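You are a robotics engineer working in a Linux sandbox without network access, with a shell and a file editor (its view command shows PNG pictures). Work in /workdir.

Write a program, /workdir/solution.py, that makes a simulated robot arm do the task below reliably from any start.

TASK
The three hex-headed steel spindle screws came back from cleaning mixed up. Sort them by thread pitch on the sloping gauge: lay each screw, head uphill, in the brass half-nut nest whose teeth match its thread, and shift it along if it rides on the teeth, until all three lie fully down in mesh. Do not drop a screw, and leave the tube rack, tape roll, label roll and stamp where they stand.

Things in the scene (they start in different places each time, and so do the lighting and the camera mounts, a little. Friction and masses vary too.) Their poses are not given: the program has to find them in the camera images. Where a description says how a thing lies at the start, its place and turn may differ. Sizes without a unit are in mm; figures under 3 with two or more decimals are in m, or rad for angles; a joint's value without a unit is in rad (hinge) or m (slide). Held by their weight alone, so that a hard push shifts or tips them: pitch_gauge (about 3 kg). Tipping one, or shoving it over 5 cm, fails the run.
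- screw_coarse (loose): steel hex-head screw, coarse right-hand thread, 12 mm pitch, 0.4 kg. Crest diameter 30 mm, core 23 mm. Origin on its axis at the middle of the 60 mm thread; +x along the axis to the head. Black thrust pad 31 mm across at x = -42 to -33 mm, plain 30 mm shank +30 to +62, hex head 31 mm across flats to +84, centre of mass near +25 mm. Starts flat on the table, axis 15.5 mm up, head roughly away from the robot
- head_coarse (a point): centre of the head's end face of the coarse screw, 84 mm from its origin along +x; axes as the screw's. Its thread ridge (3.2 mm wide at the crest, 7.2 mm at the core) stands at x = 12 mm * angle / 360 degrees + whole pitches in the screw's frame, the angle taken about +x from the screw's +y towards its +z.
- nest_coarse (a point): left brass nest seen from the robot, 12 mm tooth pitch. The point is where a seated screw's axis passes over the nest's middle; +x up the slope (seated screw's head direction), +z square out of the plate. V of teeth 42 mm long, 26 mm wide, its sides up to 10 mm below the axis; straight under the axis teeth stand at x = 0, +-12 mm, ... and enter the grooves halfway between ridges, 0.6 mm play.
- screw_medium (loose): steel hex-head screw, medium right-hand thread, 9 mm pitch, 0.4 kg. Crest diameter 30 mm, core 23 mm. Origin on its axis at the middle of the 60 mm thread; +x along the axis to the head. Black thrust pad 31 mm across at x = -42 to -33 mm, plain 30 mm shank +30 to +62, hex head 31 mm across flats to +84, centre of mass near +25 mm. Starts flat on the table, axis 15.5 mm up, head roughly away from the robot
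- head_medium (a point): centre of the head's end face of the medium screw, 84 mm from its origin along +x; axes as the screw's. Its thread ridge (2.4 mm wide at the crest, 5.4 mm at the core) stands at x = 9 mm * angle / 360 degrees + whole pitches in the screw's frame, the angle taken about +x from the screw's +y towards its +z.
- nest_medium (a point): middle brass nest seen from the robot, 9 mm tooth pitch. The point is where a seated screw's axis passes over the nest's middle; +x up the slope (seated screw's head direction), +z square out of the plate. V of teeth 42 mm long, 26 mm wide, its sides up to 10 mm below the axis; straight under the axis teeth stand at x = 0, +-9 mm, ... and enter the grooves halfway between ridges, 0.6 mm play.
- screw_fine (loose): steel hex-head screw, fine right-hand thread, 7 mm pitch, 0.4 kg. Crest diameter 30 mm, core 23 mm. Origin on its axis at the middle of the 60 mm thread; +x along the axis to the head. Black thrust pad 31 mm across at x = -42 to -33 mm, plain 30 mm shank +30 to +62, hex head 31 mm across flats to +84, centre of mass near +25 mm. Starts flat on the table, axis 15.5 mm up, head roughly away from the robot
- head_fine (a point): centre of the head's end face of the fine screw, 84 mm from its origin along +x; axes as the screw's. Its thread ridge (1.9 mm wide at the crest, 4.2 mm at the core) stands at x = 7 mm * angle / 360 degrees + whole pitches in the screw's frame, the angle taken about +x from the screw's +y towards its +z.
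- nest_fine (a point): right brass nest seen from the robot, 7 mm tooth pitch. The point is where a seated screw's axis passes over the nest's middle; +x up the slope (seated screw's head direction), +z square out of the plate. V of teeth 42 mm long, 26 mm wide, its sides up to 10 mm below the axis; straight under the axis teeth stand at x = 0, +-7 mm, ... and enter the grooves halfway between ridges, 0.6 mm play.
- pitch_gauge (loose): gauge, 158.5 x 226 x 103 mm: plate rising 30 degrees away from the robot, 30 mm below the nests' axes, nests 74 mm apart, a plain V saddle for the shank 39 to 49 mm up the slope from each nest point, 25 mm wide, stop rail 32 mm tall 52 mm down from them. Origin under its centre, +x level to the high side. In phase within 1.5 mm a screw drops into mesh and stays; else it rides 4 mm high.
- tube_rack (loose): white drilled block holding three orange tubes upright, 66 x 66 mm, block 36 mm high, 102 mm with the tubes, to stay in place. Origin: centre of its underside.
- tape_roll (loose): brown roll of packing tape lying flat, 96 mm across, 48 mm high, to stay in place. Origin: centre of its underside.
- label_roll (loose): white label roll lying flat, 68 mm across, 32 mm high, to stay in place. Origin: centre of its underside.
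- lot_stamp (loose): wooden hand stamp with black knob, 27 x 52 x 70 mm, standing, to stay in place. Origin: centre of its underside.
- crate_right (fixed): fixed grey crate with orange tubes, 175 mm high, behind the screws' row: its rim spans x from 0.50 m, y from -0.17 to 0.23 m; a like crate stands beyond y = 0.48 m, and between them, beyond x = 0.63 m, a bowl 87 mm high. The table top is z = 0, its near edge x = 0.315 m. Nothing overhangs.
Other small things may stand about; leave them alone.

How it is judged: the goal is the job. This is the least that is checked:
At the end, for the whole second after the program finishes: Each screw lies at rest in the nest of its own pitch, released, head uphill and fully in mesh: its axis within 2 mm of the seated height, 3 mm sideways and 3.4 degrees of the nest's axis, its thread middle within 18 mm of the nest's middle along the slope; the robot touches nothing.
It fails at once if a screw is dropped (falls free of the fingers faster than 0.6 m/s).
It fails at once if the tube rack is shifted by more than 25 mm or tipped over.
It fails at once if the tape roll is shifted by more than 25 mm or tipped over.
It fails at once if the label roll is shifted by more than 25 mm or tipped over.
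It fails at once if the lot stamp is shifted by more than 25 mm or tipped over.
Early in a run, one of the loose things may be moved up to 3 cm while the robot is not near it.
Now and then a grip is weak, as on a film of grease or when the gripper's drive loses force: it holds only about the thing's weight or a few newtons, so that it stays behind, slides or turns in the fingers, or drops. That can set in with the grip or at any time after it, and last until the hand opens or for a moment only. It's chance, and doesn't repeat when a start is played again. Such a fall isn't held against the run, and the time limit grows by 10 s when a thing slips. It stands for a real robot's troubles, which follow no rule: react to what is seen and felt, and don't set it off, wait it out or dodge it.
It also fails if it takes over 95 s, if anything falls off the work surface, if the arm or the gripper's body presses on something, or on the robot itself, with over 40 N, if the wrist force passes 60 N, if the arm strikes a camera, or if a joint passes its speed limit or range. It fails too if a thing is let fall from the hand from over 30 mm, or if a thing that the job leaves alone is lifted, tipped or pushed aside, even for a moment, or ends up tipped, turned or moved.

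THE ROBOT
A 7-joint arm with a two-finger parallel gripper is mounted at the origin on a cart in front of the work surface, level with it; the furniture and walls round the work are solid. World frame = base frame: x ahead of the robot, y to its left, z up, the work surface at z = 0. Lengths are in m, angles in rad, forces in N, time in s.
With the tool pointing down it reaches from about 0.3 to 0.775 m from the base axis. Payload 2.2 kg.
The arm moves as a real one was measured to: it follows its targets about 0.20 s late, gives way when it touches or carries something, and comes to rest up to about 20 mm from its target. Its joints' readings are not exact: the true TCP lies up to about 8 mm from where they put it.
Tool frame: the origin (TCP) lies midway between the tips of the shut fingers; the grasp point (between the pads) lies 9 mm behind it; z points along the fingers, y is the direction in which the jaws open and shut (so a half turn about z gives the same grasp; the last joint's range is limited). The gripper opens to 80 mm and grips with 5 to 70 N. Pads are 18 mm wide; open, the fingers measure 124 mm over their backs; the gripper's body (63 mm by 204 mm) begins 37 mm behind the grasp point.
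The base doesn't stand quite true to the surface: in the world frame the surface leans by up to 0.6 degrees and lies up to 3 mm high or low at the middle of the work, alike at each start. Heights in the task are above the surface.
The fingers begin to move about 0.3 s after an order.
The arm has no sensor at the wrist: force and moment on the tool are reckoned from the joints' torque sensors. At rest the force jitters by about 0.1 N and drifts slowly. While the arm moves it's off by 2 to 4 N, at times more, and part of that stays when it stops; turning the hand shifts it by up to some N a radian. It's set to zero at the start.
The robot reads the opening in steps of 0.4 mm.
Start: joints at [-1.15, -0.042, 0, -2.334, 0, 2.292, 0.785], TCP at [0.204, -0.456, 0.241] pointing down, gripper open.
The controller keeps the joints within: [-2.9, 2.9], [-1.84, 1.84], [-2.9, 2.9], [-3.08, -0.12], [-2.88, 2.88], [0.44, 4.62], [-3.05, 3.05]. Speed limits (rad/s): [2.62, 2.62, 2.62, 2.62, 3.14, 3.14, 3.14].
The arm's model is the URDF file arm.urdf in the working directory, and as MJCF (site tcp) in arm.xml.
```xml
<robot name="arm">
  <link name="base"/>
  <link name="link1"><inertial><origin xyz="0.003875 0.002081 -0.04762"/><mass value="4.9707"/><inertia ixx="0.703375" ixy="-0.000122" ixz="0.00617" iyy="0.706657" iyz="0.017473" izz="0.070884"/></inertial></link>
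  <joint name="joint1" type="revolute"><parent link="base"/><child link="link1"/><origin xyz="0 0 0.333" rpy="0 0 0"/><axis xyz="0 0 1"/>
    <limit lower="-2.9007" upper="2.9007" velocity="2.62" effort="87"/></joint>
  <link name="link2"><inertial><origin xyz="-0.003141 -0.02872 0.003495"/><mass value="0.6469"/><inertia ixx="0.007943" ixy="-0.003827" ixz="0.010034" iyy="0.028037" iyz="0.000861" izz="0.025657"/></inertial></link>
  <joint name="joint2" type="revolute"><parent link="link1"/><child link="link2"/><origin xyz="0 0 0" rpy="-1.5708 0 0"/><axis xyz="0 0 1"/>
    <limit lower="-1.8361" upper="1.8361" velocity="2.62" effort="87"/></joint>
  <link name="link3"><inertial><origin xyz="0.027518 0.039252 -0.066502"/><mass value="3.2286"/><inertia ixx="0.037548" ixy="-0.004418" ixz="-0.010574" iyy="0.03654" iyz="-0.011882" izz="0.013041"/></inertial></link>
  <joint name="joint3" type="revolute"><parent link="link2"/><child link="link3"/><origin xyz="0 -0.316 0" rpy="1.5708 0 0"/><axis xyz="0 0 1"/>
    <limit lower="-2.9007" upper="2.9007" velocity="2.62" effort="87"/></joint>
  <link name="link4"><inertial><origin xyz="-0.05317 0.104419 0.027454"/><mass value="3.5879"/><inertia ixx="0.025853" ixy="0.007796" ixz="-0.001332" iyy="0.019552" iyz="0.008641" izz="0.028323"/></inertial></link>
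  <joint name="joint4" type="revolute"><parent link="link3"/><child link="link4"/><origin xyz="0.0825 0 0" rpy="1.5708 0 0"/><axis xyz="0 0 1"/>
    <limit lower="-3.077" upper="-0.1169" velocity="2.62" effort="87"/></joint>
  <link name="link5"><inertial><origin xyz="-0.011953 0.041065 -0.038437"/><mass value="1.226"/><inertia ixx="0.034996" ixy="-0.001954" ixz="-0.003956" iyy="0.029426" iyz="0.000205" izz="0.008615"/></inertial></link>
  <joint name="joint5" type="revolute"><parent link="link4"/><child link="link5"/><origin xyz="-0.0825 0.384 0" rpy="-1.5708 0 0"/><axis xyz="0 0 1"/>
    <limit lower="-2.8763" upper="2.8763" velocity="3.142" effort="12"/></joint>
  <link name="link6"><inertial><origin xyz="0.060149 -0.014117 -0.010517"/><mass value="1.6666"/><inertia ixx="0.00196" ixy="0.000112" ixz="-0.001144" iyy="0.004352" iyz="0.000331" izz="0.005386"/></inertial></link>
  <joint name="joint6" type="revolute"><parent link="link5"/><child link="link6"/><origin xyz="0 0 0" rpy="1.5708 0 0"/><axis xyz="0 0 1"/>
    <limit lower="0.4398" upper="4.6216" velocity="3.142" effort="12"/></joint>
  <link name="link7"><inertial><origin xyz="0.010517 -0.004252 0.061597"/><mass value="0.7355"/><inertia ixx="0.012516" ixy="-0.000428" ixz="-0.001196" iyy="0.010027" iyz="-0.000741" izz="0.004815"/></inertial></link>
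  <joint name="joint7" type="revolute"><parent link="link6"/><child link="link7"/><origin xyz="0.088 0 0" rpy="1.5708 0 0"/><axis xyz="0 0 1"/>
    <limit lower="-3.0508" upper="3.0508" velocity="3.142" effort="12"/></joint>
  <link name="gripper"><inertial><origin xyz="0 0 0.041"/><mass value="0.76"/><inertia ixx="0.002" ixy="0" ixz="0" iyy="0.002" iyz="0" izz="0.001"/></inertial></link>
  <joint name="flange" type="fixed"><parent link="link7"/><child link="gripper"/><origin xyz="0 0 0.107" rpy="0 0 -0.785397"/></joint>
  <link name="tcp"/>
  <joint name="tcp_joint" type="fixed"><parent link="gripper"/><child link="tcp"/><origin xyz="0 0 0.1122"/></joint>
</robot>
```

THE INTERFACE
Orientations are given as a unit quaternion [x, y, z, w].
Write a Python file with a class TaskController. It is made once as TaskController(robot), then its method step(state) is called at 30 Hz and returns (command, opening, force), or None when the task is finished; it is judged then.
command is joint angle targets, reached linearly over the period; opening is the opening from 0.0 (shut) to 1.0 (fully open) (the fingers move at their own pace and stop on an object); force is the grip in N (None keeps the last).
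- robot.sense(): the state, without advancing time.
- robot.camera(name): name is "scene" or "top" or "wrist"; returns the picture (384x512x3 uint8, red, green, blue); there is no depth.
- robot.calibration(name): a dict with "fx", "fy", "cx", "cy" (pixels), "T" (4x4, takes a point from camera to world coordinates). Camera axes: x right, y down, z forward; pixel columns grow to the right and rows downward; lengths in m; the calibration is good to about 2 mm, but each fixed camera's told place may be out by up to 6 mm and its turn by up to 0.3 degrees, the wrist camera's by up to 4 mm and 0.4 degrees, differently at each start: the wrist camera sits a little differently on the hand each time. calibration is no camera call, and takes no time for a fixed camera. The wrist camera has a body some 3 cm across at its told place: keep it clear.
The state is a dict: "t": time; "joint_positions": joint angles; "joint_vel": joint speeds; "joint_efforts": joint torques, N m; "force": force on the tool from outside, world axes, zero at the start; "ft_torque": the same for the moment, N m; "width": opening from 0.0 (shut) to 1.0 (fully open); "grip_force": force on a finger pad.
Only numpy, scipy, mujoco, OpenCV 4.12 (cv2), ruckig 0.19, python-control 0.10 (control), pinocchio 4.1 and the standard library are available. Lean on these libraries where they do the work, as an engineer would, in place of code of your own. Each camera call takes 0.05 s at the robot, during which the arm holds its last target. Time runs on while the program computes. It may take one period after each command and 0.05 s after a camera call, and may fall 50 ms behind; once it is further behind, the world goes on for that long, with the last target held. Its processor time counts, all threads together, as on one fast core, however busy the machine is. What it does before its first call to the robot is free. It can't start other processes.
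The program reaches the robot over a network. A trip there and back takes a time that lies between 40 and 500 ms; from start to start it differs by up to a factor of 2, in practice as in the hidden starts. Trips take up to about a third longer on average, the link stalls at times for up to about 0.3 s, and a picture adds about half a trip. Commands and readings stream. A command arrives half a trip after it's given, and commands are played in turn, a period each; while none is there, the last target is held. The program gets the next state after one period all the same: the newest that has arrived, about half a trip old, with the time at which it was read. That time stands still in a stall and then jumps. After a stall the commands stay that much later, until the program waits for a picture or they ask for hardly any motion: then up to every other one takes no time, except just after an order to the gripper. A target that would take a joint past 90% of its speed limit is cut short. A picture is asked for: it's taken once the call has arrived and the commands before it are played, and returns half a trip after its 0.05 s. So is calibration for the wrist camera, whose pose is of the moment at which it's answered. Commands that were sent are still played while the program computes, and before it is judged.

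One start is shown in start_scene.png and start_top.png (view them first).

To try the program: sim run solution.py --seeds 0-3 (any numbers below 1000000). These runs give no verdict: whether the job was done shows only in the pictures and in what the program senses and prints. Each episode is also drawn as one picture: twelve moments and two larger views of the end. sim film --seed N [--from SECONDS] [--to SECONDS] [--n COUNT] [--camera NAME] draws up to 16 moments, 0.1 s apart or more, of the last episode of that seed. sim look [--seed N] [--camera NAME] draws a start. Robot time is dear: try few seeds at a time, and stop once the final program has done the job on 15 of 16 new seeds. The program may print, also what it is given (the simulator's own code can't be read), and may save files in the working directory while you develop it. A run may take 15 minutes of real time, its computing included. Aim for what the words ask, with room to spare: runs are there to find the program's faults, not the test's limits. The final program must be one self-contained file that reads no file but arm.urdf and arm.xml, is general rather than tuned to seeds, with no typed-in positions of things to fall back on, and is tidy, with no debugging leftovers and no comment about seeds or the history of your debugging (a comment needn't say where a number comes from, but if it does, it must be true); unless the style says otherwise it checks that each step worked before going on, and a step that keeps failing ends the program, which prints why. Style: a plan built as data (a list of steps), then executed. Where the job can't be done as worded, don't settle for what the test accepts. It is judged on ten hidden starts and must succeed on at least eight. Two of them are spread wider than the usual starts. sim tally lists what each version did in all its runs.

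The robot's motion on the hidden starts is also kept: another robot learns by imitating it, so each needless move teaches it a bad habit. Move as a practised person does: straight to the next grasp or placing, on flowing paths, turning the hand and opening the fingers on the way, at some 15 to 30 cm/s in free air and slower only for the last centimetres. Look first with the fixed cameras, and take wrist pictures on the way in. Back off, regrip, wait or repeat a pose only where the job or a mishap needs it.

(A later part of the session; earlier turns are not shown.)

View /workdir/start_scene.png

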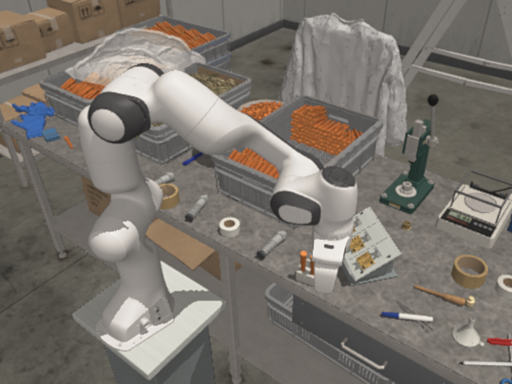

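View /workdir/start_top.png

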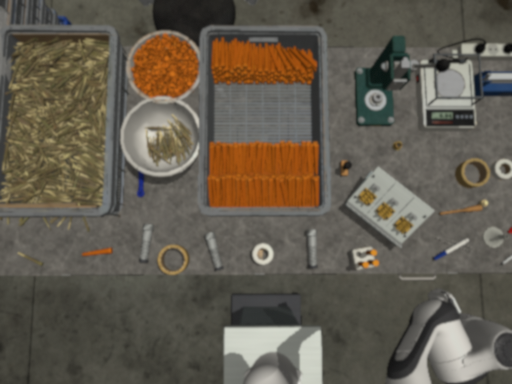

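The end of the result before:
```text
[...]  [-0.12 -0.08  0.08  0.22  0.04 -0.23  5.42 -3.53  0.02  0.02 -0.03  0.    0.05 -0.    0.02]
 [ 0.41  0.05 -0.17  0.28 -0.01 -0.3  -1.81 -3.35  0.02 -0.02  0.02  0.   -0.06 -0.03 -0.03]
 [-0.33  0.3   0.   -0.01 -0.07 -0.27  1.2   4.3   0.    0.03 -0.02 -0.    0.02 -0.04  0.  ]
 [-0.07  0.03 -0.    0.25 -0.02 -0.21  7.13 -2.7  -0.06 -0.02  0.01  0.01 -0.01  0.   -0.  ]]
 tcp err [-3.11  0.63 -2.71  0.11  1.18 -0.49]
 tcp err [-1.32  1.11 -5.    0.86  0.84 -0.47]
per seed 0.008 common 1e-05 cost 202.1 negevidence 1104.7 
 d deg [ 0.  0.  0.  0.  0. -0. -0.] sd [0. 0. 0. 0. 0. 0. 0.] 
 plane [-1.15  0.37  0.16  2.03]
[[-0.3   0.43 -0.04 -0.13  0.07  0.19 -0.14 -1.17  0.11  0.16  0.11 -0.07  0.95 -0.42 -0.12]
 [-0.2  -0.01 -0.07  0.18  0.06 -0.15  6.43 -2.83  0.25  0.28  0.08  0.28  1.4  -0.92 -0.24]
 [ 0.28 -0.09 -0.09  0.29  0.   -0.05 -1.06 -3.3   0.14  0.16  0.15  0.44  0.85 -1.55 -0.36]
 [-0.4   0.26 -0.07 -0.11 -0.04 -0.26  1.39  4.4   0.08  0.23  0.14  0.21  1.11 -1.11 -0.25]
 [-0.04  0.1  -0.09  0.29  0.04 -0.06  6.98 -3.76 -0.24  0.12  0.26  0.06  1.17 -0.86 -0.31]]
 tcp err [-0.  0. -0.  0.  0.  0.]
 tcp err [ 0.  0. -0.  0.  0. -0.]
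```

```bash
cd /workdir && cat dev/probe3_tail.py; python3 - <<'E'
import pickle
d=pickle.load(open('data/p3.pkl','rb')); print(type(d),len(d))
def sh(x,n=0):
    if isinstance(x,(list,tuple)): print(' '*n,type(x).__name__,len(x)); [sh(y,n+1) for y in x[:2]] if n<3 else 0
    elif isinstance(x,dict): print(' '*n,{k:type(v).__name__ for k,v in x.items()})
    else: print(' '*n,getattr(x,'shape',x))
sh(d)
E
cat arm.xml | head -40
```

```text
import pickle
class TaskController:
    def __init__(s,robot):
        s.d=Driver(robot); s.g=s.run(); s.log=[]
    def step(s,st):
        s.d.state=st
        try: next(s.g)
        except StopIteration:
            pickle.dump(s.log,open('data/p3.pkl','wb')); return None
        s.log.append((st,s.d.target.copy(),s.d.q.copy()))
        return s.d.command()
    def goj(s,q1,dur):
        u=np.linspace(0,1,int(dur*30))[:,None]; yield from s.d.follow(s.d.q+(q1-s.d.q)*(10*u**3-15*u**4+6*u**5))
    def run(s):
        d=s.d; A=d.arm; d.opening=0
        P=lambda x,y,z,l=0,yaw=0:pose((x,y,z))@turn(z=yaw*DEG)@turn(y=-l*DEG)@HAND_DOWN
        yield from s.goj(A.posture(P(.42,.0,.2)),3)
        for name,pre,a,b in(('low edge',[],P(.455,.03,.118),P(.505,.03,.118)),('mid',[],P(.455,.03,.085),P(.505,.03,.085)),
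              ('end mid',[P(.42,.25,.13)],P(.455,.312,.10),P(.505,.312,.10)),
              ('side wall',[P(.44,.355,.10),P(.56,.355,.1)],P(.56,.335,.02),P(.56,.29,.02)),('left wall',[],P(.56,.375,.02),P(.56,.43,.02))):
            for p in pre: yield from s.goj(A.posture(p),1.4)
            yield from s.goj(A.posture(a),1.3)
            n=int(np.linalg.norm((b-a)[:3,3])/.03*30); js=[d.q]
            for u in np.linspace(0,1,n)[1:]: js.append(A.ik(a+u*(b-a),js[-1],js[-1],np.ones(7),3))
            def watch(k): return np.linalg.norm((d.tool()-A.fk(d.state['joint_positions']))[:3,3])>.012
            r=yield from d.follow(np.array(js),watch); yield from d.hold(.2)
            T=A.fk(d.state['joint_positions']); print(name,r,T[:3,3].round(4),(rotvec(T@inv(a))/DEG).round(1),d.state['force'].round(1),d.state['ft_torque'].round(2))
            yield from s.goj(js[0],.6)
<class 'list'> 778
 list 778
  tuple 3
   {'t': 'float', 'joint_positions': 'ndarray', 'joint_vel': 'ndarray', 'joint_efforts': 'ndarray', 'force': 'ndarray', 'ft_torque': 'ndarray', 'grip_force': 'float', 'width': 'float'}
   (7,)
  tuple 3
   {'t': 'float', 'joint_positions': 'ndarray', 'joint_vel': 'ndarray', 'joint_efforts': 'ndarray', 'force': 'ndarray', 'ft_torque': 'ndarray', 'grip_force': 'float', 'width': 'float'}
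   (7,)
<mujoco model="arm">
  <compiler angle="radian" eulerseq="XYZ"/>
  <worldbody>
    <body name="link1" pos="0 0 0.333" euler="0 0 0">
      <joint name="joint1" axis="0 0 1" range="-2.9007 2.9007" armature="0.159"/>
      <inertial pos="0.003875 0.002081 -0.04762" mass="4.9707" fullinertia="0.703375 0.706657 0.070884 -0.000122 0.00617 0.017473"/>
      <body name="link2" pos="0 0 0" euler="-1.5708 0 0">
        <joint name="joint2" axis="0 0 1" range="-1.8361 1.8361" armature="0.119"/>
        <inertial pos="-0.003141 -0.02872 0.003495" mass="0.6469" fullinertia="0.007943 0.028037 0.025657 -0.003827 0.010034 0.000861"/>
        <body name="link3" pos="0 -0.316 0" euler="1.5708 0 0">
          <joint name="joint3" axis="0 0 1" range="-2.9007 2.9007" armature="0.101"/>
          <inertial pos="0.027518 0.039252 -0.066502" mass="3.2286" fullinertia="0.037548 0.03654 0.013041 -0.004418 -0.010574 -0.011882"/>
          <body name="link4" pos="0.0825 0 0" euler="1.5708 0 0">
            <joint name="joint4" axis="0 0 1" range="-3.077 -0.1169" armature="0.0946"/>
            <inertial pos="-0.05317 0.104419 0.027454" mass="3.5879" fullinertia="0.025853 0.019552 0.028323 0.007796 -0.001332 0.008641"/>
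            <body name="link5" pos="-0.0825 0.384 0" euler="-1.5708 0 0">
              <joint name="joint5" axis="0 0 1" range="-2.8763 2.8763" armature="0.0529"/>
              <inertial pos="-0.011953 0.041065 -0.038437" mass="1.226" fullinertia="0.034996 0.029426 0.008615 -0.001954 -0.003956 0.000205"/>
              <body name="link6" pos="0 0 0" euler="1.5708 0 0">
                <joint name="joint6" axis="0 0 1" range="0.4398 4.6216" armature="0.0323"/>
                <inertial pos="0.060149 -0.014117 -0.010517" mass="1.6666" fullinertia="0.00196 0.004352 0.005386 0.000112 -0.001144 0.000331"/>
                <body name="link7" pos="0.088 0 0" euler="1.5708 0 0">
                  <joint name="joint7" axis="0 0 1" range="-3.0508 3.0508" armature="0.027"/>
                  <inertial pos="0.010517 -0.004252 0.061597" mass="0.7355" fullinertia="0.012516 0.010027 0.004815 -0.000428 -0.001196 -0.000741"/>
                  <body name="gripper" pos="0 0 0.107" euler="0 0 -0.785397">
                    <inertial pos="0 0 0.041" mass="0.76" diaginertia="0.002 0.002 0.001"/>
                    <site name="tcp" pos="0 0 0.1122"/>
                  </body>
                </body>
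              </body>
            </body>
          </body>
        </body>
      </body>
    </body>
  </worldbody>
</mujoco>
```

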